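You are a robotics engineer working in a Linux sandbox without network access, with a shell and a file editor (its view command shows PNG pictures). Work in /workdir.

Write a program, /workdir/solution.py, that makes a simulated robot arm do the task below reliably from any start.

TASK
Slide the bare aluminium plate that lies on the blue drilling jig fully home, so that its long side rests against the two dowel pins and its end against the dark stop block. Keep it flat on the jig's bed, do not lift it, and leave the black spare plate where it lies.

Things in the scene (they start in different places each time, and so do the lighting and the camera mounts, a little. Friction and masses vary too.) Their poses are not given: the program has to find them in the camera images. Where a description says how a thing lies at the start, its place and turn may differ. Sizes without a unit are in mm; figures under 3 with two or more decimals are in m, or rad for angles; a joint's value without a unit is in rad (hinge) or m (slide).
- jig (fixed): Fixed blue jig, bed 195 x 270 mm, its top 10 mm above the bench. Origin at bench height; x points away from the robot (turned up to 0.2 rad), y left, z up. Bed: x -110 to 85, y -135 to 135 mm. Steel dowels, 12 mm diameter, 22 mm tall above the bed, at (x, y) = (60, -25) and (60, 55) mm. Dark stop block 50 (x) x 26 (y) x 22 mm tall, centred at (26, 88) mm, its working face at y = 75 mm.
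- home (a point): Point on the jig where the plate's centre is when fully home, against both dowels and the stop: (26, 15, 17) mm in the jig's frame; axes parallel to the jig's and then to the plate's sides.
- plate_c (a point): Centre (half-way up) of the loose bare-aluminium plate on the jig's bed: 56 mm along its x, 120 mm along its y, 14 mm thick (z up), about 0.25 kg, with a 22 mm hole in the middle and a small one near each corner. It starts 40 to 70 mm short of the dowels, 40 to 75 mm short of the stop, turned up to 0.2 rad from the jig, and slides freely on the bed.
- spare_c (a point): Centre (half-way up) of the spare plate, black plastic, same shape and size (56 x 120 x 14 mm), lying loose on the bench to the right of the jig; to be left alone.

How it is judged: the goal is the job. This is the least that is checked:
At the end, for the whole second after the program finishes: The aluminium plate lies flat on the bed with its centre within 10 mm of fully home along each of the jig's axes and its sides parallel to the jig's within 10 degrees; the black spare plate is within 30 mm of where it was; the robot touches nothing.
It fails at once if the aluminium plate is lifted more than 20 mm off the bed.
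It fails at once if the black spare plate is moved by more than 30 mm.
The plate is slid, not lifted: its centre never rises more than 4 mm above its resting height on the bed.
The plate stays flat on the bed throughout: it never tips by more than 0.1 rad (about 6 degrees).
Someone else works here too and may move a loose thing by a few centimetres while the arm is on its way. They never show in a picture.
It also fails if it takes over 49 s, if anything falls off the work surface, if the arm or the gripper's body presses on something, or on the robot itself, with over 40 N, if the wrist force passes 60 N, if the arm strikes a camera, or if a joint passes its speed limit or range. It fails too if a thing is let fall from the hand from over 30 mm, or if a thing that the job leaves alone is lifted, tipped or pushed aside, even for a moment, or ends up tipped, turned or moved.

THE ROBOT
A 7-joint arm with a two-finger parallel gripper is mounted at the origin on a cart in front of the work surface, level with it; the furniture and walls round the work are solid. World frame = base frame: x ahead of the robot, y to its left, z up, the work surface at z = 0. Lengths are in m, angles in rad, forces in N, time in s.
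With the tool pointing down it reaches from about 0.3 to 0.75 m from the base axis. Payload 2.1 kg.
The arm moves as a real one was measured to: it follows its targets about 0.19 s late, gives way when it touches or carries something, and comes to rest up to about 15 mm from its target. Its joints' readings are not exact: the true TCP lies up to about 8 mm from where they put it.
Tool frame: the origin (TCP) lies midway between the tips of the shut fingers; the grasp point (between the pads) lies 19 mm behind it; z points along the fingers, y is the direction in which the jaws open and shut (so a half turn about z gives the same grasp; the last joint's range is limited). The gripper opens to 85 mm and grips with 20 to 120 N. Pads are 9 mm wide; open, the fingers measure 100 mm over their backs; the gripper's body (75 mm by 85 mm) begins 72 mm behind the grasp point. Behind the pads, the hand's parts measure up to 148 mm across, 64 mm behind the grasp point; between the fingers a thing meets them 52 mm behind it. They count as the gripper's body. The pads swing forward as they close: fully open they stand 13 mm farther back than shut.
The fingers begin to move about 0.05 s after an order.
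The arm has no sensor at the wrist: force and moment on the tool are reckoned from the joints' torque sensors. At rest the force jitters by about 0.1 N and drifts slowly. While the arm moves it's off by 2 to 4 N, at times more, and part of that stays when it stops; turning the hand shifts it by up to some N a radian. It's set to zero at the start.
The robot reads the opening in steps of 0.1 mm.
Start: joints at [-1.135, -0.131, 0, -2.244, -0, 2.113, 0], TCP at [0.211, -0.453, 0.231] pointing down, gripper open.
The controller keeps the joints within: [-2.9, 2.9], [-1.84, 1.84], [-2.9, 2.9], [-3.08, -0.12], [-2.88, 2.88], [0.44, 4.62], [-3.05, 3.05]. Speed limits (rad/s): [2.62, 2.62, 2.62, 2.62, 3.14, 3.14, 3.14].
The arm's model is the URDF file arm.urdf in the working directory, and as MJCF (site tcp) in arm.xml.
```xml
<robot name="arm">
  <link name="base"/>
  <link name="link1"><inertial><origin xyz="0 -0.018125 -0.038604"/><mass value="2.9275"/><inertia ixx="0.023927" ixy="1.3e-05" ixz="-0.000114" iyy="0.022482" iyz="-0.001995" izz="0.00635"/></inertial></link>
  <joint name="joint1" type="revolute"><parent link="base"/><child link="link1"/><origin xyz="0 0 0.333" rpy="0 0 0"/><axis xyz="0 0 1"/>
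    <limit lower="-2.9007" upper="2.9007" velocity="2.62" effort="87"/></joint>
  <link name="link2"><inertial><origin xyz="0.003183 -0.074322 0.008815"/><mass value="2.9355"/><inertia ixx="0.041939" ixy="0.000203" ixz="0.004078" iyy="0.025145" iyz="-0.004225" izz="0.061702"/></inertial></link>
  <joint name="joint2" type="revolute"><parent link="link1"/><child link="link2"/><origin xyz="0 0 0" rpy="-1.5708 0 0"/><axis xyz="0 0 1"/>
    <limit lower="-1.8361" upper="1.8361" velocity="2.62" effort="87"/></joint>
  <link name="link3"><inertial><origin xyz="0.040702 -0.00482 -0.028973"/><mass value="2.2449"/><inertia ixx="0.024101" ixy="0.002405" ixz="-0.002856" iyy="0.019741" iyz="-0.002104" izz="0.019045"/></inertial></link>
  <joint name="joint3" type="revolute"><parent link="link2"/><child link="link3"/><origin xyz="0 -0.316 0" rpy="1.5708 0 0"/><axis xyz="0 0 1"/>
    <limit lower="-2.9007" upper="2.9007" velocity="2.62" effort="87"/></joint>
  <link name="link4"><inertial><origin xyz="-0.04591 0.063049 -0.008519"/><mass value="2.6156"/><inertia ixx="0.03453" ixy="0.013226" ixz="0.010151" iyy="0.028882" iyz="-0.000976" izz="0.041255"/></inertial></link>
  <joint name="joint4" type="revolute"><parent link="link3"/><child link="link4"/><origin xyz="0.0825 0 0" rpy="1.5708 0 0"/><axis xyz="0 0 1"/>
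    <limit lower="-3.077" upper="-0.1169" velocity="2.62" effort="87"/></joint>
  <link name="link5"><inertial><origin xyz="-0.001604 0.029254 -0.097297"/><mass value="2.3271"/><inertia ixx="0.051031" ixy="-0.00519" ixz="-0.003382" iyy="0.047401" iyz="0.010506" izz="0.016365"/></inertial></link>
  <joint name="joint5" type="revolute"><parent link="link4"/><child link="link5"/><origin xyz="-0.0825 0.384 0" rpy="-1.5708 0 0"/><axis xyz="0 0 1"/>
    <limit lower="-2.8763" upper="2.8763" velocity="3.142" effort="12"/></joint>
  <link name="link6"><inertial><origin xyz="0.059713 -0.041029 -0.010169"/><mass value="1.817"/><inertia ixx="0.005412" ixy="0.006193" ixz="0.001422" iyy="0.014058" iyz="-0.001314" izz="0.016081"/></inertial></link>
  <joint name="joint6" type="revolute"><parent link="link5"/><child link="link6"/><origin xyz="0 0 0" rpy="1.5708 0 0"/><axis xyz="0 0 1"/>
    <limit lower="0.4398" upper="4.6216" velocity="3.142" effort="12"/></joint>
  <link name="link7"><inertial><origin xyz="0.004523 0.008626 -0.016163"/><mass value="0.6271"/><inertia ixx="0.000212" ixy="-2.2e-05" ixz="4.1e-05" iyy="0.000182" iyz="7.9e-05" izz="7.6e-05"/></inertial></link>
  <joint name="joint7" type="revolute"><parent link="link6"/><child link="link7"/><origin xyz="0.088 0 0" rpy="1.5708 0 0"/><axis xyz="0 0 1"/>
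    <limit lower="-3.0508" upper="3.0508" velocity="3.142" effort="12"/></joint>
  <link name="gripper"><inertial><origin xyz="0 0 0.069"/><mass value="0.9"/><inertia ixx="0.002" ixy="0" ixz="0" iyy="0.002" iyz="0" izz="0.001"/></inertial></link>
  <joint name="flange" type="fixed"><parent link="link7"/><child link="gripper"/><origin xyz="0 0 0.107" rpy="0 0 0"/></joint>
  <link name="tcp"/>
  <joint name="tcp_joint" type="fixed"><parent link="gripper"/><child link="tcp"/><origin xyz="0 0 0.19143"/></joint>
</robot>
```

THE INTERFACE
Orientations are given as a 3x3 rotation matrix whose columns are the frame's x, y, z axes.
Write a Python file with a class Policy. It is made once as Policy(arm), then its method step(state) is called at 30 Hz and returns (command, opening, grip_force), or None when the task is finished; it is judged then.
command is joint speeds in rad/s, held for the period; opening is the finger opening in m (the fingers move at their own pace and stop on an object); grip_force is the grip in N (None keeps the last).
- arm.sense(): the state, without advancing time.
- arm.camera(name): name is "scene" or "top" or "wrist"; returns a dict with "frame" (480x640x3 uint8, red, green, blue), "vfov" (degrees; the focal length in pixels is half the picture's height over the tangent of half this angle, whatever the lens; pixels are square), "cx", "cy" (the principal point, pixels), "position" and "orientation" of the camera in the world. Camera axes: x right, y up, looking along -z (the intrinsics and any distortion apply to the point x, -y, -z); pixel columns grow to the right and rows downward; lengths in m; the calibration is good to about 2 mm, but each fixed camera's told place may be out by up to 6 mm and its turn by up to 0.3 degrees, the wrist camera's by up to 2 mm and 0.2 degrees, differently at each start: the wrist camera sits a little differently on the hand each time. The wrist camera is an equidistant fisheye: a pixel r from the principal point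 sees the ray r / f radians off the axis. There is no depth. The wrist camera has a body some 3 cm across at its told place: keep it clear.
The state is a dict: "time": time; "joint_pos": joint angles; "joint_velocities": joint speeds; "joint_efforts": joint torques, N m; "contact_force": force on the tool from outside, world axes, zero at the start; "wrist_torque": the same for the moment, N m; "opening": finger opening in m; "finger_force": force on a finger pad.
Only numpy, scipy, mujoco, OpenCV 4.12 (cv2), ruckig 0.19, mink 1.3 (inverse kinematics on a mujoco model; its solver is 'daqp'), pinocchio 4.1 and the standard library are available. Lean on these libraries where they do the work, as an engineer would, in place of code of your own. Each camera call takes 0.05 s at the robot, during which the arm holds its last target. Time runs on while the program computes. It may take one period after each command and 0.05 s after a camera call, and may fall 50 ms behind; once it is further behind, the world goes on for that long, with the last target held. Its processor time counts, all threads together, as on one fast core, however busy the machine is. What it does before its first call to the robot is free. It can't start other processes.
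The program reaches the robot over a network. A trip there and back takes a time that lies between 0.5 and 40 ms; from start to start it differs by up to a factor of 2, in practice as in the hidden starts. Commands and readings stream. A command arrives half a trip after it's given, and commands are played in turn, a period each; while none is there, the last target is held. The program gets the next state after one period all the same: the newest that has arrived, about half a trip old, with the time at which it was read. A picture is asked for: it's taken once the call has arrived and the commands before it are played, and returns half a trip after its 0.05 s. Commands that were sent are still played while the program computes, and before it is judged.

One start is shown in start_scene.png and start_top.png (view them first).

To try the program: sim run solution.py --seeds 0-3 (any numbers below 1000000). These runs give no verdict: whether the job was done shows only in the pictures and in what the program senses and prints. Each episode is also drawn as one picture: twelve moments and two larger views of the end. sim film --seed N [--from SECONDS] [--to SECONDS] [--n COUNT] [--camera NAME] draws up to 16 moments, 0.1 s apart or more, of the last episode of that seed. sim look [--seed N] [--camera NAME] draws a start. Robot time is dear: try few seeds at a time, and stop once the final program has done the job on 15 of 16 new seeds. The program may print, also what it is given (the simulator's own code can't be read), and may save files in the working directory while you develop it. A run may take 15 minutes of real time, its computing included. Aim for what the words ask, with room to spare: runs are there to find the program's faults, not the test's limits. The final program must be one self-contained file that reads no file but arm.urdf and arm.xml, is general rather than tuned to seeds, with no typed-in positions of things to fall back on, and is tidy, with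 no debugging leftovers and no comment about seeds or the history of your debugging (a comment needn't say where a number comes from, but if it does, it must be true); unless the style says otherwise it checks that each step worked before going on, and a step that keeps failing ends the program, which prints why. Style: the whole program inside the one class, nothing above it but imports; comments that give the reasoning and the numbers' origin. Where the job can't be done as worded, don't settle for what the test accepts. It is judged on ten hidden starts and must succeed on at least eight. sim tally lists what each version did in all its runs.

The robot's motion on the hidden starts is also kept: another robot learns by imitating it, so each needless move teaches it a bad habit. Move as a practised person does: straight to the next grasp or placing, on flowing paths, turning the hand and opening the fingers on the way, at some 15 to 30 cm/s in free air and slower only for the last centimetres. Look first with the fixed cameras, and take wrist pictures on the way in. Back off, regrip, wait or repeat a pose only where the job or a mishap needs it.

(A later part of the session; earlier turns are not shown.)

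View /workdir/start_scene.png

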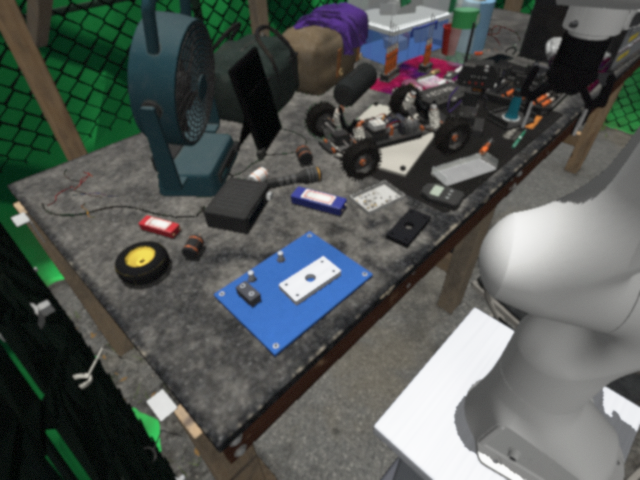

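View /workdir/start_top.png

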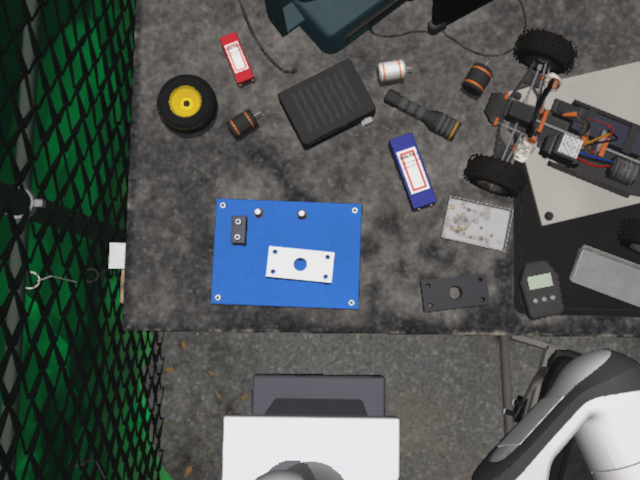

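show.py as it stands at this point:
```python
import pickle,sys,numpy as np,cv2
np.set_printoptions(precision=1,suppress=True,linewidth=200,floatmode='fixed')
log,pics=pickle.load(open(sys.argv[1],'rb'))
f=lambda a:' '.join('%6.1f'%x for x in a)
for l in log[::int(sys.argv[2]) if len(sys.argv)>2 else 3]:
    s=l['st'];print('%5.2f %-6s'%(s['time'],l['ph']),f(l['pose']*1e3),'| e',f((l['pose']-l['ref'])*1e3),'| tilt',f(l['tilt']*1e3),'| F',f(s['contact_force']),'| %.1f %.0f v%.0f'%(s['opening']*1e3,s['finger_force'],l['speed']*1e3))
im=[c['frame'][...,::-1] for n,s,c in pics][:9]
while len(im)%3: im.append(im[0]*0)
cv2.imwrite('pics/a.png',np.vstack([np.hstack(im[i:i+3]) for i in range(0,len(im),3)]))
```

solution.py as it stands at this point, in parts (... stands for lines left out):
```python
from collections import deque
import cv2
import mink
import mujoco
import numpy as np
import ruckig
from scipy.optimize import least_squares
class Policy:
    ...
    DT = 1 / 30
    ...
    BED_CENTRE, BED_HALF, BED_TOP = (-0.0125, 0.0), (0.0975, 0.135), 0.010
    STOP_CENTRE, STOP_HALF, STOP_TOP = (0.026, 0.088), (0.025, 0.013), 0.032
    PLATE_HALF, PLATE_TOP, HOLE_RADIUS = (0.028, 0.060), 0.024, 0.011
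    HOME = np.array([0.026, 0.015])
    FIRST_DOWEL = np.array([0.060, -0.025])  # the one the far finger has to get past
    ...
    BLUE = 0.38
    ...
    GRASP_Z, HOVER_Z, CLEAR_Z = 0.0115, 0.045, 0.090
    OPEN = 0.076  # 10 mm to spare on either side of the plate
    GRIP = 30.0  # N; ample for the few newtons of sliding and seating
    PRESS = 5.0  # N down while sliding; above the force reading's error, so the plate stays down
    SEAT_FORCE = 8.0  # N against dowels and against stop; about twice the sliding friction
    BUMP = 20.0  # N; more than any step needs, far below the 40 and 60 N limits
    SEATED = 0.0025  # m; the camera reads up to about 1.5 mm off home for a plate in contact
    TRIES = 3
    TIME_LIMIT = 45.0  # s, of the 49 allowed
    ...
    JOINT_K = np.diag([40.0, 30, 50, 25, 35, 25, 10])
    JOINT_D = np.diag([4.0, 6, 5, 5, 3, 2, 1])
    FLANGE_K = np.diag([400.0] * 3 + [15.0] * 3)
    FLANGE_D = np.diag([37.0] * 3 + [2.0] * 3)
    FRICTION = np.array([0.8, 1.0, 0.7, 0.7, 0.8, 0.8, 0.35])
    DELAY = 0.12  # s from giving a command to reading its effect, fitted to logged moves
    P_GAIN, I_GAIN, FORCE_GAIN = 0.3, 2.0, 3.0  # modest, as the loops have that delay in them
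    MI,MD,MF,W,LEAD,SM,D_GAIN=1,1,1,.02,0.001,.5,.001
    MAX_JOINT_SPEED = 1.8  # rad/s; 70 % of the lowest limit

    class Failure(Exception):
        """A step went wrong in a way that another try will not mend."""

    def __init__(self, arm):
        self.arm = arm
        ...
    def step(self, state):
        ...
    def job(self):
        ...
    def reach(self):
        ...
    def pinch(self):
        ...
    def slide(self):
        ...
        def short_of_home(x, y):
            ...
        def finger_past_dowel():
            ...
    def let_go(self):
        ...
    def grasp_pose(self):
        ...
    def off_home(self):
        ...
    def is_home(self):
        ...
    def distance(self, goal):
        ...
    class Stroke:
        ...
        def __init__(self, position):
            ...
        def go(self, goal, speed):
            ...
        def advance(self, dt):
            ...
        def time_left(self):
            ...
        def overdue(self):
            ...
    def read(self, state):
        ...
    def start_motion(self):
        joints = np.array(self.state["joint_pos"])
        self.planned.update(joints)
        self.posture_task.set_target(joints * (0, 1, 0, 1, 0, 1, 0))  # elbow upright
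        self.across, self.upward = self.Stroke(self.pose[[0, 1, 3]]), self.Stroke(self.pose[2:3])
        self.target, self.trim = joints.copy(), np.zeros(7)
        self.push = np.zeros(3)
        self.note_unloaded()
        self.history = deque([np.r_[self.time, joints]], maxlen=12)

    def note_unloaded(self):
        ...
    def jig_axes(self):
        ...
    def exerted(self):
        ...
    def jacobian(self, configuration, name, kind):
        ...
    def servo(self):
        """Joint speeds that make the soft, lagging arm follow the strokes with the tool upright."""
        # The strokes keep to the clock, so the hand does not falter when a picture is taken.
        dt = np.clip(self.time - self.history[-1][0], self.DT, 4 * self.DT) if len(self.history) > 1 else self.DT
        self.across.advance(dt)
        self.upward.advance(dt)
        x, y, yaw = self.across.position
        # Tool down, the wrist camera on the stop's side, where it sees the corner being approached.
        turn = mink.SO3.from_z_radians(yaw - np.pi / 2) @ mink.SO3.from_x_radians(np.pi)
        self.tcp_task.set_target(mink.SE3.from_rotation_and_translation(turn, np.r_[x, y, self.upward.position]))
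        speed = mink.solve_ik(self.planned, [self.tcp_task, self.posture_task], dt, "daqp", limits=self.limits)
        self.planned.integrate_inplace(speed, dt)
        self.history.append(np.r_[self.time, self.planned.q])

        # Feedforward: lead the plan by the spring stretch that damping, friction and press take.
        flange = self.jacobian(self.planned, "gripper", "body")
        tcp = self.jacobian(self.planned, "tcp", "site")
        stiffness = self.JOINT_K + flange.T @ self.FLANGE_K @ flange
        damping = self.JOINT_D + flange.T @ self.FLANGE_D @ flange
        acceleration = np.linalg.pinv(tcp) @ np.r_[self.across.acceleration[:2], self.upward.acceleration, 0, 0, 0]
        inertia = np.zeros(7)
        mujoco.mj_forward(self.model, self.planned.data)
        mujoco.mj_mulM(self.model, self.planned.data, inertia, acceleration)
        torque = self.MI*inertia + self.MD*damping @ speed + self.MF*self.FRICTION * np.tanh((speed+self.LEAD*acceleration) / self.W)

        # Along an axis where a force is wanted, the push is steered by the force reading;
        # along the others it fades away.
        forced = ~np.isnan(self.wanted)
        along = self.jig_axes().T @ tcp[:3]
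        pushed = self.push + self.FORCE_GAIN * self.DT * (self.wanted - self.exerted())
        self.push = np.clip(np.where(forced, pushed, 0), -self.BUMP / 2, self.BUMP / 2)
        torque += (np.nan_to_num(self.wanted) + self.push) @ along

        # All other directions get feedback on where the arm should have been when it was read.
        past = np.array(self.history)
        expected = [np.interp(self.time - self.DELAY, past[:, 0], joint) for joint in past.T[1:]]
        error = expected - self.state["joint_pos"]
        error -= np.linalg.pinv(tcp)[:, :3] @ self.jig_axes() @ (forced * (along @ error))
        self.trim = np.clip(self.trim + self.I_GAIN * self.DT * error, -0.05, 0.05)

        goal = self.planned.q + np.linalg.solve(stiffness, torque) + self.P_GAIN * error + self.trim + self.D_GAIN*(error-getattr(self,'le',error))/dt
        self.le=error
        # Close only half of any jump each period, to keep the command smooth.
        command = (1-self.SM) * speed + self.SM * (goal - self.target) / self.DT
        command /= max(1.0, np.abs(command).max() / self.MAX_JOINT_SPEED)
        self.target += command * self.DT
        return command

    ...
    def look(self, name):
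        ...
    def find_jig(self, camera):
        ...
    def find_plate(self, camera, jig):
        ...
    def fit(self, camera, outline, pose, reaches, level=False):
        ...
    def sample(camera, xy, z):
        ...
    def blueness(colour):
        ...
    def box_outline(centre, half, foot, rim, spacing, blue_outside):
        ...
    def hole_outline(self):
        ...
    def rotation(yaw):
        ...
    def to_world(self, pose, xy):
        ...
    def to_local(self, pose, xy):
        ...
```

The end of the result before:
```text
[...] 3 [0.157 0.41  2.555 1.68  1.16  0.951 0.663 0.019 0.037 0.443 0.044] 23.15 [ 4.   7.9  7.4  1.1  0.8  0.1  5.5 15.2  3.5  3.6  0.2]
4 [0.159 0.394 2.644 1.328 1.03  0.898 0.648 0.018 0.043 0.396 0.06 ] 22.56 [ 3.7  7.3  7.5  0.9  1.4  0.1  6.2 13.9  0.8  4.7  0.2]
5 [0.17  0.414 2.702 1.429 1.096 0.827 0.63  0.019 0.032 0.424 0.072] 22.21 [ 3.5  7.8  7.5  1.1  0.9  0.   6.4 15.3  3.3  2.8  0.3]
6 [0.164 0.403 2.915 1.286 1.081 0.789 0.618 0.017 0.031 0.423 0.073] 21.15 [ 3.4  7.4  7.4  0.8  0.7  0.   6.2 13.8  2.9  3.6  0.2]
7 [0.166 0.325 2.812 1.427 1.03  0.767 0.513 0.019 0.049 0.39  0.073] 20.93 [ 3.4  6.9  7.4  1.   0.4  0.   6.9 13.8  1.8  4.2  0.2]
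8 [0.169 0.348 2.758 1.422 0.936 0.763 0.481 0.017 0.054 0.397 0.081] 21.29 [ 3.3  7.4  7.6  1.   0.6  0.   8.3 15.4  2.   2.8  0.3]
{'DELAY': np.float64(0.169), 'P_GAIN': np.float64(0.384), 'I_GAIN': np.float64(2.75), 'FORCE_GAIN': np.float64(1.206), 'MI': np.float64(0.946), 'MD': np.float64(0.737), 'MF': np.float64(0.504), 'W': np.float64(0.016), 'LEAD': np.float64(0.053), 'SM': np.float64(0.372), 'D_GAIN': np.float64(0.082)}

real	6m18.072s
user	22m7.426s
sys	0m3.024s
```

```bash
cd /workdir; python - <<'E'
s=open('solution.py').read()
def rep(a,b):
    global s
    assert s.count(a)==1,a
    s=s.replace(a,b)
def between(a,b,new):
    global s
    i=s.index(a); j=s.index(b,i); s=s[:i]+new+s[j:]
between("    DELAY = ","    MAX_JOINT_SPEED","""    # Tuned on a model of that servo, fitted to the same logs. The gains are modest because of the delay.
    DELAY = 0.155  # s from planning a pose to reading it back
    P_GAIN, I_GAIN, D_GAIN, FORCE_GAIN = 0.4, 2.6, 0.055, 1.7
    FRICTION_SHARE = 0.65  # of the friction is fed forward; all of it makes the hand overshoot
""")
between("        torque = self.MI","\n\n        # Along","""        sliding = np.tanh((speed + 0.04 * acceleration) / 0.02)  # direction, 0.04 s ahead
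        torque = inertia + 0.93 * damping @ speed + self.FRICTION_SHARE * self.FRICTION * sliding""")
rep("0.93 * damping","damping")
between("        goal = self.planned.q +","        # Close only","""        feedback = self.P_GAIN * error + self.D_GAIN * (error - self.error) / dt + self.trim
        self.error = error

        goal = self.planned.q + np.linalg.solve(stiffness, torque) + feedback
""")
rep("-0.05, 0.05)\n\n        feedback","-0.05, 0.05)\n        feedback")
rep("(1-self.SM) * speed + self.SM * (goal","0.5 * speed + 0.5 * (goal")
rep("self.target, self.trim = joints.copy(), np.zeros(7)","self.target, self.trim, self.error = joints.copy(), np.zeros(7), np.zeros(7)")
open('solution.py','w').write(s)
E
cat solution.py tail.py > dev.py; sim run dev.py --seeds 1-2; for f in $(ls data/r*|tail -2); do python show.py $f; done
```

```text
seed 1: ran (8.71 s)
  peaks (forces smoothed over 0.04 s; joint_speed as a share of its limit): {'wrist_N': 15.01, 'joint_speed': 0.28}
  printed:
    0.00 top True 65ms tcp [ 211.4 -453.7  232.1  436. ] jig [490.2  44.9   0.  180.3] plate [464.7  -6.    0.  152.3] off [-60.2 -60.5 -28. ] [0. 0. 0.]
    2.05 wrist True 40ms tcp [443.6 -48.8 116.  174.4] jig [492.1  35.4   2.3 203.9] plate [467.4 -15.3   2.3 171.6] off [-60.4 -59.7 -32.4] [-0.   0.7 -0.2]
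    2.90 wrist True 53ms tcp [466.3 -18.2  58.4 173.3] jig [493.6  36.1   3.  205.1] plate [468.8 -15.4   3.  167.6] off [-60.8 -60.3 -37.6] [-1.8  0.5 -0.3]
    3.85 wrist True 38ms tcp [471.1 -16.1  17.  167.5] jig [493.9  38.    3.3 206.2] plate [467.5 -15.1   3.3 167.1] off [-62.7 -61.5 -39.1] [-3.   0.7 10.2]
    5.80 wrist True 38ms tcp [519.6  54.3  18.2 208.6] jig [496.1  35.7   3.4 205.9] plate [515.9  53.8   3.4 209.6] off [-2.8 -1.3  3.7] [-5.2 -7.8  2.6]
    5.89 wrist True 36ms tcp [519.8  54.6  18.3 208.1] jig [496.2  35.8   3.5 206.1] plate [516.1  54.1   3.5 210.1] off [-2.8 -1.2  3.9] [ -8.1 -12.3   1.9]
    5.97 wrist True 39ms tcp [519.8  54.6  18.3 208.2] jig [496.2  35.9   3.5 206.1] plate [516.1  54.1   3.5 210.2] off [-2.8 -1.2  4.1] [ -8.5 -13.    1.9]
    7.36 wrist True 47ms tcp [521.4  56.   87.5 207.7] jig [495.7  34.8   3.  204. ] plate [516.   52.9   3.  205.5] off [-2.5 -1.5  1.4] [-1.3 -0.6  0.2]
    Plate is home: off by -2.5 and -1.5 mm, 0.1 degrees.
    data/r1799219280813.pkl
seed 2: ran (17.51 s)
  peaks (forces smoothed over 0.04 s; joint_speed as a share of its limit): {'wrist_N': 17.31, 'joint_speed': 0.38}
  printed:
    0.00 top True 75ms tcp [ 211.4 -453.7  232.1  436. ] jig [ 530.6  181.3    0.  -164.3] plate [ 499.4  151.1    0.  -323.6] off [ -51.8  -49.9 -159.2] [0. 0. 0.]
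    2.65 wrist True 43ms tcp [ 483.7  109.5  101.1 -279. ] jig [ 526.7  180.2    2.7 -142.5] plate [ 495.9  148.3    2.7 -321. ] off [ -52.   -51.  -178.5] [-0.1 -1.2  0.1]
    3.40 wrist True 38ms tcp [ 496.6  144.5   59.9 -308.9] jig [ 527.5  178.8    2.3 -140.3] plate [ 496.6  147.8    2.3 -317.7] off [ -52.3  -50.  -177.3] [ 0.7 -1.7  0.3]
    4.32 wrist True 32ms tcp [ 496.7  148.    15.1 -327.5] jig [ 527.4  180.1    2.9 -139.7] plate [ 495.8  149.3    2.9 -316.1] off [ -53.   -50.  -176.4] [-3.3 -1.8 17.3]
    6.21 wrist True 55ms tcp [ 547.5  189.6   16.8 -149.2] jig [ 529.   177.9    3.4 -140.2] plate [ 545.8  189.2    3.4 -145.4] off [-10.9  -1.4  -5.3] [-9.8 -7.5  5.5]
    6.29 wrist True 31ms tcp [ 548.1  189.7   16.9 -147.3] jig [ 529.3  178.     3.6 -139.9] plate [ 546.3  189.4    3.6 -141.2] off [-10.7  -1.4  -1.3] [-13.3 -11.4   4.4]
    6.38 wrist True 42ms tcp [ 548.2  189.6   17.  -145.3] jig [ 529.3  178.1    3.7 -139.8] plate [ 546.5  189.4    3.7 -138.7] off [-10.6  -1.4   1.2] [-13.7 -11.9   4.1]
    7.76 wrist True 42ms tcp [ 548.5  190.9   87.3 -145.3] jig [ 528.7  177.2    2.6 -139.8] plate [ 548.1  187.5    2.6 -138. ] off [-8.2 -2.1  1.7] [-1.  -1.7 -0.6]
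    Try failed: the plate does not seat.
    7.76 wrist True 45ms tcp [ 548.5  190.9   87.3 -145.3] jig [ 529.5  171.4   -2.6 -121.8] plate [ 547.   179.3   -2.6 -129.7] off [-9.6 -5.  -7.9] [-1.  -1.7 -0.6]
    8.53 wrist True 53ms tcp [ 545.3  178.4   59.3 -134. ] jig [ 528.3  177.2    2.8 -140.9] plate [ 547.8  188.     2.8 -136.1] off [-8.1 -1.6  4.8] [-0.3 -1.9 -0.3]
    9.01 wrist True 40ms tcp [ 546.4  183.4   46.5 -127.2] jig [ 528.4  177.4    3.2 -140.5] plate [ 548.   188.3    3.2 -137.3] off [-8.1 -1.5  3.2] [ 0.3 -1.8 -0.4]
    9.93 wrist True 66ms tcp [ 548.8  189.    16.1 -140.2] jig [ 528.5  177.6    3.3 -139.8] plate [ 547.2  188.9    3.3 -138.6] off [-9.1 -1.2  1.2] [-4.2 -0.7 12.8]
    10.62 wrist True 72ms tcp [ 550.8  189.    17.1 -142.2] jig [ 528.9  177.7    3.5 -140.2] plate [ 549.   188.5    3.5 -141.7] off [-7.6 -1.4 -1.6] [-9.  -6.9  3.6]
    10.70 wrist True 55ms tcp [ 551.3  189.    17.1 -140.3] jig [ 529.   177.8    3.6 -140.4] plate [ 549.5  188.5    3.6 -138.2] off [-7.2 -1.5  2.2] [-11.   -8.6   3.6]
    10.78 wrist True 52ms tcp [ 551.6  189.    17.1 -138.7] jig [ 529.1  177.7    3.5 -140. ] plate [ 549.7  188.4    3.5 -137.2] off [-7.1 -1.6  2.8] [-11.5  -9.1   3.5]
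    12.17 wrist True 59ms tcp [ 552.5  190.2   87.4 -137.3] jig [ 529.2  171.3   -2.7 -122.7] plate [ 548.8  179.1   -2.7 -155.1] off [ -7.5  -4.9 -32.4] [ 0.  -1.4 -0.4]
    Try failed: the plate does not seat.
    12.17 wrist True 49ms tcp [ 552.5  190.2   87.4 -137.3] jig [ 528.4  176.7    3.  -141.9] plate [ 550.5  187.     3.  -133.6] off [-5.6 -1.7  8.3] [ 0.  -1.4 -0.4]
    13.03 wrist True 58ms tcp [ 549.8  187.    59.9 -138.2] jig [ 528.5  177.1    2.9 -141.2] plate [ 550.6  187.4    2.9 -135.4] off [-5.6 -1.7  5.8] [-0.6 -1.3 -0.5]
    13.96 wrist True 27ms tcp [ 550.8  186.3   15.8 -135. ] jig [ 528.4  177.5    3.3 -139.9] plate [ 549.5  188.2    3.3 -133.8] off [-6.6 -1.5  6.1] [-2.4 -1.5 13.9]
    14.61 wrist True 45ms tcp [ 551.9  186.6   16.6 -140.7] jig [ 528.9  177.7    3.5 -140.1] plate [ 550.4  188.3    3.5 -137.9] off [-6.1 -1.5  2.3] [-8.3 -7.   2.5]
    14.69 wrist True 45ms tcp [ 552.1  186.7   16.7 -140. ] jig [ 528.9  177.8    3.5 -140.1] plate [ 550.5  188.3    3.5 -139.5] off [-6.1 -1.6  0.6] [-9.9 -8.5  2.2]
    14.78 wrist True 40ms tcp [ 552.1  186.7   16.7 -139.3] jig [ 529.   177.8    3.5 -140.1] plate [ 550.6  188.3    3.5 -139.1] off [-6.1 -1.6  1. ] [-10.2  -8.6   2.3]
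    16.16 wrist True 62ms tcp [ 553.1  187.6   87.3 -136. ] jig [ 529.   172.2   -2.3 -125.1] plate [ 547.7  177.6   -2.3 -147.5] off [ -8.2  -7.3 -22.4] [-1.2 -0.9  1.1]
    Try failed: the plate does not seat.
    Stopped: 3 tries failed, the last because the plate does not seat.
    data/r1799219327196.pkl
seed 1 drawn, picture: /workdir/pics/film_11_1.png
seed 2 drawn, picture: /workdir/pics/film_11_2.png
2 run
 0.00 reach   211.4 -453.7  232.1  436.0 | e   -0.0   -0.0    0.0    0.0 | tilt    0.8   -1.7 | F    0.0    0.0    0.0 | 85.4 0 v3
 0.15 reach   211.4 -453.7  232.1  436.1 | e   -1.1   -2.0    2.1    1.4 | tilt    0.8   -1.7 | F   -0.2   -0.1   -0.2 | 79.5 0 v3
 0.25 reach   212.9 -452.8  231.9  438.3 | e   -2.8   -6.7    6.7    7.1 | tilt    2.4   -0.4 | F   -0.7   -0.4    0.3 | 76.0 0 v34
 0.35 reach   216.1 -448.8  228.5  437.2 | e   -5.4  -13.1    9.8   12.6 | tilt    2.6    3.7 | F    0.3    0.4    0.7 | 76.0 0 v90
 0.45 reach   222.0 -440.9  221.0  431.4 | e   -8.3  -20.6    9.0   16.6 | tilt    1.6    4.0 | F   -0.3    0.4    0.7 | 76.0 0 v156
 0.55 reach   230.2 -426.8  212.3  422.8 | e  -11.7  -27.0    7.0   21.0 | tilt   -0.1    5.1 | F   -0.3   -1.2   -0.3 | 76.0 0 v211
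 0.65 reach   240.6 -407.2  204.9  411.0 | e  -15.1  -31.8    6.3   24.6 | tilt   -1.6    6.5 | F    0.6    0.4   -0.2 | 76.0 0 v256
 0.75 reach   253.3 -383.7  199.0  395.2 | e  -17.5  -35.0    7.1   25.8 | tilt   -0.5    6.4 | F   -1.1    0.3   -1.2 | 76.0 0 v289
 0.85 reach   267.1 -358.0  193.7  378.4 | e  -19.0  -36.3    8.5   26.0 | tilt    0.1    4.3 | F    0.2   -0.2    0.8 | 76.0 0 v302
 0.95 reach   281.0 -331.8  188.0  361.9 | e  -20.3  -37.1    9.5   26.7 | tilt   -1.7    0.7 | F   -0.8    1.8    0.2 | 76.0 0 v301
 1.05 reach   295.0 -306.0  181.9  346.3 | e  -21.7  -38.3   10.0   28.2 | tilt   -4.5   -4.0 | F    0.0   -0.8    0.3 | 76.0 0 v299
 1.15 reach   309.8 -280.1  175.4  329.5 | e  -22.1  -39.4   10.3   28.5 | tilt   -4.5   -5.8 | F    0.1    0.5   -0.6 | 76.0 0 v307
 1.25 reach   325.2 -254.0  168.9  312.3 | e  -22.0  -40.3   10.4   28.4 | tilt   -3.0   -5.3 | F   -0.1    0.3    0.4 | 76.0 0 v310
 1.35 reach   340.5 -227.8  162.7  295.0 | e  -22.0  -41.1   11.0   28.3 | tilt   -1.4   -5.2 | F   -0.5   -0.7    0.2 | 76.0 0 v309
 1.45 reach   355.9 -201.2  156.9  277.7 | e  -21.9  -41.6   11.8   28.0 | tilt    0.5   -5.3 | F   -0.4    0.0   -0.2 | 76.0 0 v314
 1.55 reach   371.5 -174.5  150.6  260.4 | e  -21.5  -41.9   12.2   27.9 | tilt    1.9   -4.8 | F    0.6    0.6    0.5 | 76.0 0 v317
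 1.65 reach   386.5 -147.7  143.1  243.0 | e  -21.8  -42.1   11.4   27.6 | tilt    3.0   -4.3 | F   -0.7   -0.0    0.2 | 76.0 0 v314
 1.75 reach   401.1 -120.9  135.6  225.7 | e  -22.2  -41.7   10.5   26.9 | tilt    2.1   -3.6 | F   -1.2   -0.4   -0.3 | 76.0 0 v313
 1.85 reach   416.3  -94.8  128.9  207.8 | e  -20.4  -39.4   10.5   24.2 | tilt    1.6   -2.7 | F   -1.1    0.2   -0.4 | 76.0 0 v306
 1.95 reach   431.2  -69.8  122.6  189.2 | e  -16.5  -33.8   11.0   17.9 | tilt    2.6    2.0 | F    0.0    0.6    0.5 | 76.0 0 v282
 2.05 reach   443.6  -48.8  116.0  174.4 | e  -12.3  -27.3   11.0   12.2 | tilt    2.1    4.9 | F   -0.0    0.7   -0.2 | 76.0 0 v221
 2.20 reach   455.6  -28.3  105.3  160.7 | e   -6.3  -19.0   10.3    0.2 | tilt   -1.9    4.5 | F   -0.6    0.1   -1.5 | 76.0 0 v123
 2.30 reach   460.0  -21.1   98.7  157.3 | e   -3.3  -13.9   10.5   -5.4 | tilt   -2.6    4.0 | F   -0.8    0.8   -0.2 | 76.0 0 v95
 2.40 reach   462.4  -16.7   91.5  160.6 | e   -2.1   -7.9   10.0   -4.4 | tilt   -1.0    2.5 | F   -0.5    1.3   -0.4 | 76.0 0 v81
 2.50 reach   463.1  -15.0   84.1  166.9 | e   -2.5   -3.1    9.3   -0.4 | tilt   -2.1    2.5 | F   -1.5    1.2   -0.7 | 76.0 0 v71
 2.60 reach   463.9  -16.4   77.2  170.0 | e   -2.9   -1.8    9.0    0.4 | tilt   -2.4    2.2 | F   -1.2    1.0   -0.9 | 76.0 0 v70
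 2.70 reach   464.9  -18.7   70.8  171.2 | e   -2.5   -3.3    9.3   -0.4 | tilt   -1.4    1.2 | F   -1.3    0.4   -0.4 | 76.0 0 v66
 2.80 reach   465.7  -19.3   64.6  174.1 | e   -1.8   -4.0    9.8    2.5 | tilt   -0.9    0.8 | F   -1.3    0.9   -0.8 | 76.0 0 v63
 2.90 reach   466.3  -18.2   58.4  173.3 | e   -1.2   -2.9    9.5    1.8 | tilt   -0.5    0.7 | F   -1.8    0.5   -0.3 | 76.0 0 v65
 3.05 reach   466.8  -16.1   50.0  171.8 | e   -1.7   -0.7    8.2    3.4 | tilt   -0.5    1.4 | F   -0.9    0.5    0.2 | 76.0 0 v45
 3.15 reach   467.1  -15.4   45.8  169.4 | e   -1.6    0.0   10.1    1.9 | tilt   -0.2    1.8 | F   -1.0    1.1    0.4 | 76.0 0 v46
 3.25 reach   467.8  -15.4   40.2  165.7 | e   -0.9   -0.0   11.5   -1.9 | tilt    1.1    2.1 | F   -0.3    0.4   -0.0 | 76.0 0 v69
 3.35 reach   467.8  -15.6   32.9  165.2 | e   -0.9   -0.2   11.0   -2.3 | tilt    1.0    2.4 | F   -1.6    0.2    0.1 | 76.0 0 v76
 3.45 reach   467.8  -15.5   25.4  165.6 | e   -1.0   -0.1    8.6   -2.0 | tilt    0.2    2.1 | F   -1.3    0.5    0.5 | 76.0 0 v72
 3.55 reach   468.1  -15.4   19.3  166.5 | e   -0.7   -0.0    4.6   -1.0 | tilt   -0.1    0.8 | F    0.3    1.4   -1.0 | 76.0 0 v49
 3.65 pinch   468.4  -15.6   16.3  167.7 | e   -0.4   -0.2    1.8    0.1 | tilt   -0.8   -1.5 | F   -0.0    0.8   -0.9 | 76.0 0 v16
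 3.75 pinch   468.4  -16.1   15.8  168.7 | e   -0.3   -0.7    1.4    1.1 | tilt   -1.5   -4.4 | F    0.0    1.1   -1.2 | 70.1 0 v5
 3.85 slide   471.1  -16.1   17.0  167.5 | e    2.4   -0.7    2.5   -0.0 | tilt    4.6   -5.9 | F   -3.0    0.7   10.2 | 55.2 11 v18
 4.00 slide   471.5  -16.0   17.5  165.4 | e    1.5   -2.7    1.6   -3.4 | tilt    4.5   -5.7 | F   -1.9    1.0    3.0 | 53.8 33 v2
 4.10 slide   471.5  -15.9   17.5  165.3 | e   -2.0   -7.9    0.5   -7.0 | tilt    4.4   -6.4 | F   -1.7   -1.5    3.0 | 53.8 33 v2
 4.20 slide   471.8  -15.3   17.5  166.3 | e   -7.1  -16.0    0.5  -11.4 | tilt    1.7   -7.9 | F   -3.9   -4.8    5.6 | 53.8 33 v13
 4.30 slide   474.2  -11.4   17.6  171.5 | e  -11.1  -22.0    0.6  -12.5 | tilt   -3.0   -7.8 | F   -4.3   -4.4    4.7 | 53.8 33 v85
 4.40 slide   480.2   -1.2   17.7  181.6 | e  -11.4  -21.8    0.7   -8.7 | tilt   -2.6   -5.6 | F   -4.1   -4.6    3.9 | 53.8 33 v146
 4.50 slide   487.4   12.2   17.7  190.2 | e  -10.4  -18.3    0.7   -6.4 | tilt   -1.3   -3.9 | F   -2.6   -5.4    4.8 | 53.8 33 v155
 4.60 slide   494.1   24.8   17.8  197.2 | e   -9.1  -14.3    0.8   -4.7 | tilt   -1.7   -2.9 | F   -3.4   -4.2    5.4 | 53.8 33 v129
 4.70 slide   499.6   34.3   17.8  202.7 | e   -6.9  -10.1    0.8   -0.9 | tilt   -2.6   -2.0 | F   -3.8   -3.8    5.4 | 53.8 33 v91
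 4.80 slide   503.4   40.1   17.9  205.2 | e   -4.8   -5.4    0.9    1.3 | tilt   -2.9   -1.3 | F   -3.1   -2.9    5.9 | 53.8 33 v50
 4.90 slide   505.0   42.1   17.9  204.3 | e   -4.7   -2.0    0.9    0.1 | tilt   -3.3   -0.7 | F   -4.4   -3.5    7.2 | 53.8 33 v7
 5.00 slide   505.5   42.6   18.0  201.0 | e   -5.7    0.3    1.0   -3.5 | tilt   -4.3   -0.4 | F   -4.9   -3.4    6.2 | 53.8 33 v7
 5.10 slide   506.3   43.0   18.0  200.1 | e   -6.4    1.1    1.0   -4.7 | tilt   -4.5    0.6 | F   -4.9   -2.4    5.9 | 53.8 33 v13
 5.20 slide   508.0   44.0   18.0  201.1 | e   -6.2   -0.5    1.0   -4.1 | tilt   -3.7    1.6 | F   -4.5   -2.0    5.6 | 53.8 33 v24
 5.30 slide   510.8   45.8   18.0  201.7 | e   -5.0   -2.5    1.0   -3.8 | tilt   -1.7    1.4 | F   -4.3   -2.0    5.1 | 53.8 33 v38
 5.40 slide   514.0   48.3   18.0  203.9 | e   -3.3   -4.0    1.0   -1.9 | tilt    0.3    1.1 | F   -3.5   -2.5    5.0 | 53.8 33 v41
 5.50 slide   516.9   51.2   18.0  206.5 | e   -1.9   -4.5    1.0    0.4 | tilt    1.6    1.0 | F   -3.4   -3.1    3.9 | 53.8 33 v40
 5.60 slide   519.4   54.2   18.0  209.2 | e   -0.4   -2.9    1.0    2.7 | tilt    2.9    0.9 | F   -4.8   -7.4    4.5 | 53.8 33 v13
 5.70 slide   519.5   54.1   18.1  209.0 | e   -0.5   -3.0    1.1    2.4 | tilt   -0.3   -0.9 | F   -5.1   -3.5    4.4 | 53.8 33 v1
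 5.80 slide   519.6   54.3   18.2  208.6 | e   -0.4   -2.8    1.2    2.0 | tilt    0.0   -1.6 | F   -5.2   -7.8    2.6 | 53.8 33 v4
 6.06 let_go  519.8   54.7   18.3  208.4 | e   -0.0   -1.3    1.3    1.0 | tilt    0.6   -1.5 | F   -8.5  -13.5    2.0 | 53.8 33 v2
 6.16 let_go  519.8   54.2   18.2  207.8 | e   -0.0   -0.5    1.2   -0.3 | tilt    0.5   -1.9 | F   -3.4   -4.5   -0.8 | 53.8 32 v5
 6.26 let_go  519.8   54.2   18.1  208.0 | e   -0.1   -0.4    1.1   -0.2 | tilt    0.3   -2.3 | F   -2.4   -0.0    0.5 | 59.8 0 v9
 6.36 let_go  520.0   54.9   18.4  210.1 | e    0.2    0.3    1.0    1.9 | tilt    1.1   -3.5 | F   -2.4    0.3    0.5 | 74.5 0 v9
 6.46 let_go  520.2   55.0   18.6  210.9 | e    0.4    0.3   -1.1    2.8 | tilt    1.7   -5.1 | F   -2.5    0.4    0.3 | 76.0 0 v6
 6.56 let_go  520.9   54.3   19.1  210.2 | e    1.0   -0.4   -6.8    2.0 | tilt    3.2   -6.4 | F   -1.5    0.6   -0.2 | 76.0 0 v21
 6.66 let_go  521.9   53.7   22.4  209.2 | e    2.1   -0.9  -14.2    1.1 | tilt    6.1   -6.7 | F   -1.1    0.7   -0.4 | 76.0 0 v55
 6.76 let_go  521.6   53.9   30.5  208.5 | e    1.8   -0.7  -19.3    0.4 | tilt    4.1   -5.1 | F   -1.0   -0.4   -0.5 | 76.0 0 v106
 6.86 let_go  521.6   54.9   43.2  208.0 | e    1.7    0.3  -20.3   -0.2 | tilt    1.9   -1.1 | F    0.1    1.0   -0.8 | 76.0 0 v145
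 6.96 let_go  522.2   56.1   58.1  206.8 | e    2.4    1.5  -17.7   -1.3 | tilt    1.9    4.0 | F    0.6    0.6    0.5 | 76.0 0 v150
 7.06 let_go  522.5   56.7   71.8  206.9 | e    2.7    2.0  -12.8   -1.2 | tilt    2.0    5.4 | F    0.7   -1.0    0.1 | 76.0 0 v121
 7.16 let_go  522.0   56.8   81.6  207.2 | e    2.2    2.2   -7.2   -0.9 | tilt    1.6    4.8 | F   -1.1   -0.2    0.3 | 76.0 0 v72
< truncated lines 117-156 >
...0.8    7.0 | tilt    2.1   -3.1 | F   -0.9   -1.1    1.5 | 76.0 0 v85
 3.95 reach   497.1  146.3   23.9 -315.3 | e    0.5   -1.6    7.8    2.4 | tilt    0.8   -2.5 | F   -1.0   -1.5    0.8 | 76.0 0 v74
 4.05 reach   496.6  147.0   17.8 -319.9 | e    0.0   -0.9    3.8   -2.2 | tilt    0.5   -2.3 | F    0.0   -2.3   -0.0 | 76.0 0 v42
 4.15 pinch   496.2  147.6   15.2 -325.5 | e   -0.4   -0.2    1.4   -7.8 | tilt    0.1   -2.9 | F   -0.2   -2.2    0.4 | 76.0 0 v12
 4.25 pinch   495.8  148.0   14.8 -328.1 | e   -0.8    0.2    1.0  -10.4 | tilt   -0.8   -3.0 | F   -0.6   -1.9    0.7 | 65.1 0 v3
 4.41 slide   497.0  148.1   15.8 -326.8 | e   -0.2   -0.2    1.4  -11.6 | tilt    2.0   -1.2 | F    0.7   -1.5   -1.2 | 54.0 32 v14
 4.51 slide   496.9  148.1   15.6 -326.2 | e   -3.5   -2.8    0.5  -22.7 | tilt    1.5   -1.2 | F    0.4   -2.0    4.5 | 54.0 33 v3
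 4.61 slide   497.1  148.3   15.6 -320.9 | e  -10.3   -8.3    0.5  -43.2 | tilt    0.6   -1.9 | F   -3.0   -4.4    8.4 | 54.0 33 v5
 4.71 slide   498.7  149.3   15.7 -298.9 | e  -18.0  -15.0    0.7  -56.2 | tilt   -6.4   -6.1 | F   -4.0   -5.9    6.6 | 54.0 33 v50
 4.81 slide   506.4  155.3   15.9 -261.9 | e  -20.2  -17.0    0.8  -55.8 | tilt   -6.8   -6.0 | F   -3.4   -4.7    3.7 | 54.0 33 v139
 4.91 slide   517.9  165.1   15.9 -221.9 | e  -17.1  -13.9    0.9  -46.6 | tilt   -3.6   -3.7 | F   -4.0   -4.8    4.8 | 54.0 33 v152
 5.01 slide   527.8  173.9   16.1 -187.2 | e  -11.9   -9.0    1.0  -29.1 | tilt   -4.3   -3.5 | F   -3.7   -3.5    4.6 | 54.0 33 v113
 5.11 slide   534.4  179.2   16.1 -164.8 | e   -6.0   -4.8    1.0  -10.9 | tilt   -5.0   -3.1 | F   -3.9   -4.4    5.9 | 54.0 33 v55
 5.21 slide   536.7  180.9   16.1 -158.2 | e   -2.3   -3.3    1.1   -4.7 | tilt   -3.9   -2.0 | F   -3.8   -5.1    5.4 | 54.0 33 v3
 5.31 slide   536.6  181.0   16.2 -158.8 | e   -0.5   -4.0    1.1   -5.5 | tilt   -3.6   -2.4 | F   -2.6   -5.1    3.5 | 54.0 33 v1
 5.41 slide   536.6  181.7   16.2 -159.1 | e   -0.5   -4.0    1.1   -6.1 | tilt   -2.7   -2.3 | F   -1.2   -4.6    3.1 | 54.0 33 v8
 5.51 slide   536.8  182.0   16.1 -159.1 | e   -3.1   -4.5    1.0   -6.4 | tilt   -2.2   -3.0 | F   -5.1   -6.1    7.9 | 54.0 33 v3
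 5.61 slide   536.9  182.1   16.1 -158.6 | e   -6.9   -5.2    1.0   -6.3 | tilt   -3.0   -3.2 | F   -6.4   -6.2    7.9 | 54.0 33 v8
 5.71 slide   539.2  184.0   16.2 -157.1 | e   -8.6   -4.0    1.1   -5.1 | tilt   -2.6   -1.3 | F   -5.4   -5.8    6.8 | 54.0 33 v47
 5.81 slide   543.4  187.4   16.2 -154.8 | e   -8.4   -1.5    1.1   -3.0 | tilt   -1.4    0.5 | F   -5.6   -4.8    6.8 | 54.0 33 v55
 5.91 slide   547.1  189.5   16.2 -152.1 | e   -8.0   -0.1    1.2   -0.6 | tilt   -4.2   -0.2 | F  -10.4   -4.5   13.0 | 54.0 34 v6
 6.01 slide   547.3  189.4   16.6 -150.2 | e   -9.0   -0.9    1.5    1.0 | tilt  -13.4   -2.5 | F   -9.7   -5.3    8.6 | 54.0 33 v2
 6.11 slide   547.4  189.4   16.7 -149.9 | e   -9.0   -0.9    1.6    1.2 | tilt  -15.2   -2.3 | F  -10.7   -5.6    7.7 | 54.0 33 v2
 6.21 slide   547.5  189.6   16.8 -149.2 | e   -8.9   -0.8    1.7    1.8 | tilt  -14.8   -1.9 | F   -9.8   -7.5    5.5 | 54.0 33 v5
 6.46 let_go  548.3  189.6   17.0 -144.4 | e   -6.6   -0.6    1.9    5.7 | tilt  -11.4   -3.4 | F  -14.2  -12.1    4.1 | 54.0 33 v3
 6.56 let_go  548.3  189.1   16.8 -145.0 | e   -3.6   -0.8    1.7    2.9 | tilt  -11.6   -4.0 | F   -5.7   -5.1   -0.1 | 54.0 33 v12
 6.66 let_go  550.4  188.9   16.9 -148.8 | e    1.3   -0.8    1.8   -2.8 | tilt   -4.0   -1.2 | F   -1.2   -1.5    0.4 | 60.0 0 v41
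 6.76 let_go  552.5  189.5   17.2 -152.5 | e    4.2   -0.1    1.8   -7.2 | tilt    4.8    1.8 | F   -0.0   -1.5   -0.1 | 74.7 0 v5
 6.86 let_go  551.6  190.0   16.9 -153.4 | e    3.4    0.3   -0.9   -8.2 | tilt    4.3    0.9 | F   -0.2   -1.3   -0.2 | 76.0 0 v12
 6.96 let_go  551.7  190.7   17.4 -153.2 | e    3.4    1.1   -6.6   -7.9 | tilt    5.7    0.1 | F   -0.4   -1.0   -0.4 | 76.0 0 v15
 7.06 let_go  553.0  191.2   20.7 -152.2 | e    4.8    1.5  -14.0   -7.0 | tilt   10.4   -0.2 | F   -0.4   -1.4   -0.8 | 76.0 0 v56
 7.16 let_go  553.1  191.1   28.7 -152.8 | e    4.8    1.4  -19.4   -7.5 | tilt    9.6    0.3 | F   -0.7   -1.0   -0.6 | 76.0 0 v104
 7.26 let_go  552.1  191.3   41.2 -153.8 | e    3.8    1.6  -20.9   -8.5 | tilt    5.6    2.8 | F   -2.0   -1.1   -0.6 | 76.0 0 v144
 7.36 let_go  551.3  191.9   56.1 -152.8 | e    3.1    2.3  -18.7   -7.5 | tilt    4.0    6.7 | F   -0.8    0.0   -0.4 | 76.0 0 v150
 7.46 let_go  550.4  191.9   70.0 -149.4 | e    2.2    2.2  -13.9   -4.1 | tilt    3.1    7.7 | F   -1.1   -0.9   -0.4 | 76.0 0 v126
 7.56 let_go  549.2  191.6   80.4 -148.0 | e    0.9    2.0   -8.2   -2.7 | tilt    1.9    7.0 | F   -1.8   -1.6    0.5 | 76.0 0 v80
 7.66 let_go  548.4  191.3   85.9 -146.8 | e    0.2    1.7   -4.1   -1.5 | tilt    1.3    5.7 | F   -1.1   -1.7   -0.3 | 76.0 0 v33
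 7.76 reach   548.5  190.9   87.3 -145.3 | e    0.2    1.3   -2.7   -0.0 | tilt    1.9    4.5 | F   -1.0   -1.7   -0.6 | 76.0 0 v5
 7.96 reach   548.6  190.3   87.1 -144.1 | e    0.8    4.3    1.2   -4.3 | tilt    1.6    3.8 | F   -1.1   -1.7   -1.1 | 76.0 0 v5
 8.06 reach   548.0  189.0   86.3 -145.8 | e    0.7    6.7    6.1  -11.6 | tilt   -0.2    3.6 | F   -0.4   -0.4    0.2 | 76.0 0 v41
 8.16 reach   545.4  184.9   82.3 -144.1 | e   -1.6    5.1    8.3  -13.6 | tilt   -6.6    1.8 | F   -1.2   -1.3    0.4 | 76.0 0 v74
 8.26 reach   544.6  180.6   76.2 -138.3 | e   -2.4    1.3    8.5   -8.6 | tilt   -6.3    1.1 | F   -1.4   -1.4   -0.4 | 76.0 0 v74
 8.36 reach   544.8  178.3   69.6 -135.8 | e   -2.2   -1.0    8.2   -6.1 | tilt   -4.7    0.0 | F   -1.1   -1.7   -0.3 | 76.0 0 v69
 8.46 reach   545.0  178.0   63.3 -135.2 | e   -1.9   -1.3    8.1   -5.5 | tilt   -4.6   -2.0 | F    0.9   -1.7   -0.4 | 76.0 0 v62
 8.61 reach   545.7  178.8   54.5 -132.1 | e   -1.3   -1.0    7.3   -2.0 | tilt   -2.2   -4.6 | F   -0.4   -1.9   -0.3 | 76.0 0 v57
 8.71 reach   546.0  178.8   49.8 -130.7 | e   -1.3   -3.5    4.5    1.2 | tilt   -1.4   -6.4 | F   -0.8   -2.1   -0.8 | 76.0 0 v38
 8.81 reach   545.6  179.1   46.9 -129.4 | e   -2.0   -6.4    1.9    4.8 | tilt   -2.3   -7.6 | F    0.0   -2.9   -0.7 | 76.0 0 v22
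 8.91 reach   545.6  180.8   46.1 -126.8 | e   -2.2   -6.9    1.1    9.0 | tilt   -2.7   -8.1 | F    0.3   -2.5   -0.6 | 76.0 0 v25
 9.01 reach   546.4  183.4   46.5 -127.2 | e   -1.5   -4.6    1.6    8.9 | tilt   -0.9   -7.0 | F    0.3   -1.8   -0.4 | 76.0 0 v30
 9.17 reach   546.1  185.9   46.9 -127.5 | e   -1.8   -2.3    4.2    9.8 | tilt   -0.7   -4.2 | F   -0.2   -2.1   -0.4 | 76.0 0 v6
 9.27 reach   546.1  186.3   45.9 -129.9 | e   -1.9   -2.0    8.4    7.4 | tilt   -1.1   -2.6 | F   -0.1   -2.2    0.0 | 76.0 0 v26
 9.37 reach   547.0  186.7   41.3 -135.1 | e   -1.0   -1.6   10.6    2.2 | tilt    1.4   -0.1 | F   -0.6   -1.3    0.8 | 76.0 0 v67
 9.47 reach   547.1  186.8   33.4 -139.3 | e   -0.8   -1.5    9.7   -2.0 | tilt    1.9    0.0 | F   -0.8   -2.0    0.5 | 76.0 0 v85
 9.57 reach   546.6  187.2   25.2 -140.6 | e   -1.4   -1.1    7.2   -3.3 | tilt    0.4   -0.3 | F   -2.0   -2.4    0.4 | 76.0 0 v79
 9.67 reach   546.7  188.4   18.8 -140.4 | e   -1.3    0.1    3.5   -3.1 | tilt   -0.0    0.5 | F   -0.9   -1.3    0.5 | 76.0 0 v52
 9.77 pinch   547.1  189.2   15.6 -140.2 | e   -0.9    1.0    0.8   -2.9 | tilt   -0.3    0.9 | F   -0.8   -1.1    0.4 | 76.0 0 v14
 9.87 pinch   547.5  189.2   15.4 -140.3 | e   -0.5    0.9    0.6   -3.0 | tilt    0.2    0.6 | F   -1.1   -1.2    0.5 | 65.1 0 v9
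10.02 slide   549.3  188.7   16.7 -140.0 | e    0.8    0.4    1.5   -2.5 | tilt    3.7    0.7 | F   -1.0   -1.6   -2.2 | 54.0 32 v12
10.12 slide   549.3  188.7   16.5 -139.9 | e   -1.7    0.2    0.5   -1.3 | tilt    3.6    0.6 | F   -2.3   -2.0    3.6 | 54.0 32 v1
10.22 slide   549.3  188.6   16.4 -140.1 | e   -5.3   -0.1    0.4   -0.1 | tilt    1.6    0.2 | F   -4.3   -2.1    6.7 | 54.0 33 v2
10.32 slide   549.5  188.6   16.6 -140.4 | e   -7.8   -0.3    0.6    0.7 | tilt   -6.1   -0.3 | F   -5.8   -2.4    7.1 | 54.0 33 v4
10.42 slide   549.7  188.5   16.8 -140.9 | e   -8.3   -0.4    0.8    0.5 | tilt  -12.9   -1.0 | F   -6.5   -2.5    6.3 | 54.0 33 v6
10.52 slide   550.3  188.7   16.8 -142.4 | e   -7.6   -0.2    0.8   -1.0 | tilt  -12.4   -1.1 | F   -6.3   -2.5    5.4 | 54.0 33 v2
10.62 slide   550.8  189.0   17.1 -142.2 | e   -7.1    0.1    1.0   -0.8 | tilt  -10.6   -1.1 | F   -9.0   -6.9    3.6 | 54.0 33 v3
10.87 let_go  551.7  188.9   17.1 -137.9 | e   -4.8    0.0    1.0    2.9 | tilt   -7.7   -2.3 | F  -12.0   -9.6    3.6 | 54.0 33 v3
10.97 let_go  551.7  188.6   17.0 -138.3 | e   -2.1   -0.3    1.0    1.4 | tilt   -7.8   -2.6 | F   -6.2   -5.3    0.3 | 54.0 32 v12
11.07 let_go  553.0  188.6   17.2 -138.9 | e    1.1   -0.4    1.1   -0.0 | tilt   -3.9   -1.9 | F   -0.5   -2.1   -0.6 | 59.9 0 v39
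11.17 let_go  555.1  189.5   17.8 -139.4 | e    3.5    0.5    1.4   -0.7 | tilt    3.5    0.4 | F   -0.3   -1.3    0.5 | 74.7 0 v7
11.27 let_go  555.0  189.9   17.9 -140.1 | e    3.5    0.9   -0.8   -1.4 | tilt    3.7    0.8 | F   -0.4   -1.4    0.4 | 76.0 0 v3
11.37 let_go  555.3  189.8   18.3 -139.6 | e    3.7    0.9   -6.7   -0.9 | tilt    4.8   -0.4 | F   -0.8   -1.6   -0.0 | 76.0 0 v13
11.47 let_go  556.6  190.1   21.2 -139.4 | e    5.0    1.1  -14.5   -0.7 | tilt    9.1   -0.0 | F   -1.0   -2.0   -0.6 | 76.0 0 v54
11.57 let_go  556.8  190.6   28.9 -139.8 | e    5.2    1.6  -20.1   -1.2 | tilt    9.0    2.3 | F   -1.1   -1.4   -1.6 | 76.0 0 v102
11.67 let_go  555.7  191.4   41.2 -139.9 | e    4.1    2.5  -21.6   -1.2 | tilt    4.7    6.6 | F   -0.1   -2.2   -1.5 | 76.0 0 v144
11.77 let_go  555.0  191.7   56.1 -138.0 | e    3.5    2.7  -19.1    0.7 | tilt    3.4    8.7 | F    0.4   -1.6    0.5 | 76.0 0 v151
11.87 let_go  554.3  191.5   70.3 -137.8 | e    2.7    2.5  -14.0    0.9 | tilt    3.1    8.5 | F   -0.1   -1.4    0.6 | 76.0 0 v128
11.97 let_go  553.0  191.4   80.7 -137.8 | e    1.5    2.4   -8.0    0.9 | tilt    2.0    7.4 | F   -0.1   -1.4    1.0 | 76.0 0 v83
12.07 let_go  552.4  190.8   86.1 -137.5 | e    0.8    1.8   -3.8    1.1 | tilt    1.6    5.3 | F    0.4   -1.8    0.3 | 76.0 0 v30
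12.17 reach   552.5  190.2   87.4 -137.3 | e    1.0    1.3   -2.6    1.4 | tilt    2.2    3.9 | F    0.0   -1.4   -0.4 | 76.0 0 v8
12.37 reach   552.5  189.6   86.9 -137.1 | e    1.8    2.4    0.9   -3.0 | tilt    1.4    3.0 | F    0.3   -1.6   -0.8 | 76.0 0 v2
12.47 reach   551.9  189.2   86.3 -137.5 | e    1.4    2.2    5.1   -3.9 | tilt   -0.0    3.2 | F    0.4   -1.6    0.2 | 76.0 0 v27
12.57 reach   549.6  188.3   83.2 -138.1 | e   -0.9    1.3    7.0   -4.6 | tilt   -5.9    2.3 | F   -0.0   -1.8   -0.2 | 76.0 0 v46
12.67 reach   548.7  187.5   78.5 -139.0 | e   -1.8    0.5    7.3   -5.4 | tilt   -6.9    2.0 | F   -0.7   -2.3    0.3 | 76.0 0 v54
12.77 reach   549.0  187.1   73.2 -139.5 | e   -1.5    0.0    6.9   -5.9 | tilt   -5.2    1.5 | F   -0.7   -1.8    0.1 | 76.0 0 v55
12.87 reach   549.1  186.8   67.8 -139.4 | e   -1.4   -0.2    6.6   -5.8 | tilt   -5.1    0.2 | F   -1.4   -2.0    0.6 | 76.0 0 v53
12.97 reach   549.5  186.9   62.9 -138.7 | e   -1.1   -0.1    6.7   -5.1 | tilt   -4.3   -1.0 | F   -0.8   -1.7    0.3 | 76.0 0 v49
13.12 reach   550.2  186.9   55.7 -136.9 | e   -0.3   -0.5    8.0   -1.8 | tilt   -1.8   -3.0 | F   -0.8   -2.0   -0.0 | 76.0 0 v43
13.22 reach   550.3  186.5   51.5 -135.9 | e   -0.2   -0.9   10.7   -0.5 | tilt   -1.6   -4.7 | F   -1.3   -1.7    0.4 | 76.0 0 v40
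13.32 reach   551.0  186.3   46.3 -134.6 | e    0.4   -1.1   12.5    0.7 | tilt    0.9   -6.4 | F   -0.7   -1.7    0.8 | 76.0 0 v65
13.43 reach   551.1  186.1   38.6 -132.6 | e    0.6   -1.3   11.9    2.7 | tilt    2.5   -7.8 | F   -1.2   -2.5    0.1 | 76.0 0 v84
13.53 reach   550.7  186.1   30.0 -132.2 | e    0.2   -1.4    9.8    3.2 | tilt    1.3   -7.6 | F   -1.4   -1.3    0.3 | 76.0 0 v87
13.62 reach   550.5  185.7   22.2 -132.3 | e   -0.1   -1.7    6.3    3.1 | tilt    0.6   -7.0 | F    0.1   -0.9   -0.9 | 76.0 0 v70
13.72 reach   550.4  185.6   17.0 -132.9 | e   -0.2   -1.8    2.5    2.4 | tilt    0.3   -5.7 | F   -0.1   -1.1   -1.4 | 76.0 0 v32
13.82 pinch   550.0  185.7   15.4 -133.9 | e   -0.5   -1.7    1.0    1.5 | tilt   -1.1   -3.8 | F    0.8   -1.4   -1.4 | 74.7 0 v6
13.93 pinch   549.9  186.2   15.4 -134.7 | e   -0.7   -1.2    0.9    0.6 | tilt   -1.6   -1.7 | F    0.9   -1.4   -1.2 | 60.1 0 v6
14.07 slide   551.1  186.2   16.3 -135.5 | e   -0.6   -1.1    1.1    0.8 | tilt    1.2    0.2 | F    0.0   -1.5   -1.3 | 54.0 32 v3
14.18 slide   551.0  186.1   16.2 -135.7 | e   -3.3   -0.9    0.5    2.7 | tilt    1.1    0.1 | F   -0.8   -1.4    2.7 | 54.0 33 v1
14.28 slide   551.1  186.1   16.2 -136.7 | e   -5.7   -0.7    0.4    3.8 | tilt    0.3    1.1 | F   -2.6   -1.6    4.8 | 54.0 33 v2
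14.38 slide   551.2  186.1   16.3 -137.9 | e   -6.4   -0.6    0.5    3.2 | tilt   -3.0    1.7 | F   -3.3   -1.7    5.0 | 54.0 33 v3
14.47 slide   551.3  186.2   16.3 -139.8 | e   -6.2   -0.6    0.6    1.3 | tilt   -4.0    1.1 | F   -3.6   -1.8    4.3 | 54.0 33 v1
14.57 slide   551.7  186.6   16.6 -140.5 | e   -5.9   -0.2    0.8    0.5 | tilt   -2.9    0.9 | F   -5.6   -5.2    1.5 | 54.0 33 v4
14.78 let_go  552.1  186.7   16.7 -139.3 | e   -5.2   -0.1    0.9    1.8 | tilt   -1.8    0.1 | F  -10.2   -8.6    2.3 | 54.0 33 v3
14.93 let_go  552.1  186.5   16.6 -139.0 | e   -2.4   -0.2    0.9    1.1 | tilt   -1.8   -0.1 | F  -10.0   -7.2    2.1 | 54.0 33 v4
15.03 let_go  551.7  186.3   16.4 -139.3 | e   -0.9   -0.4    0.6    0.2 | tilt   -2.6   -0.4 | F   -0.3   -1.3   -2.8 | 55.4 8 v9
15.12 let_go  552.3  186.3   16.5 -139.3 | e    0.1   -0.4    0.6   -0.1 | tilt   -0.8   -0.1 | F   -0.6   -0.3   -1.0 | 69.9 0 v1
15.22 let_go  552.3  186.1   16.5 -139.7 | e    0.2   -0.6   -0.8   -0.4 | tilt   -0.7   -0.3 | F   -0.5   -0.3   -1.0 | 76.0 0 v2
15.32 let_go  552.6  185.6   16.7 -140.2 | e    0.5   -1.0   -5.4   -0.9 | tilt   -0.2   -0.7 | F   -0.6   -0.1   -1.2 | 76.0 0 v10
15.43 let_go  554.0  185.7   19.2 -140.3 | e    1.9   -1.0  -12.3   -1.1 | tilt    4.2   -0.4 | F    0.2   -0.4   -1.0 | 76.0 0 v51
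15.53 let_go  555.1  186.6   26.2 -140.1 | e    3.0   -0.1  -17.9   -0.9 | tilt    7.6    2.0 | F   -0.9   -0.2   -0.5 | 76.0 0 v95
15.62 let_go  554.2  187.8   37.6 -139.6 | e    2.1    1.2  -20.4   -0.4 | tilt    4.4    5.9 | F   -1.1   -0.7   -0.9 | 76.0 0 v132
15.72 let_go  553.7  188.5   51.9 -135.9 | e    1.6    1.8  -19.3    3.4 | tilt    2.5    8.3 | F   -0.9   -2.0   -0.7 | 76.0 0 v148
15.82 let_go  554.0  188.4   66.5 -135.1 | e    1.8    1.7  -15.2    4.2 | tilt    2.6    8.2 | F   -1.2   -0.1   -0.4 | 76.0 0 v138
15.93 let_go  553.7  188.6   78.2 -135.5 | e    1.6    1.9   -9.4    3.8 | tilt    2.1    7.4 | F   -1.2    0.2    1.1 | 76.0 0 v96
16.02 let_go  553.2  188.3   85.1 -135.7 | e    1.1    1.6   -4.6    3.5 | tilt    1.7    5.4 | F   -1.2   -0.9    1.8 | 76.0 0 v43
16.12 let_go  553.1  187.7   87.3 -135.9 | e    0.9    1.1   -2.7    3.3 | tilt    2.0    3.4 | F   -1.3   -0.8    1.2 | 76.0 0 v9
```

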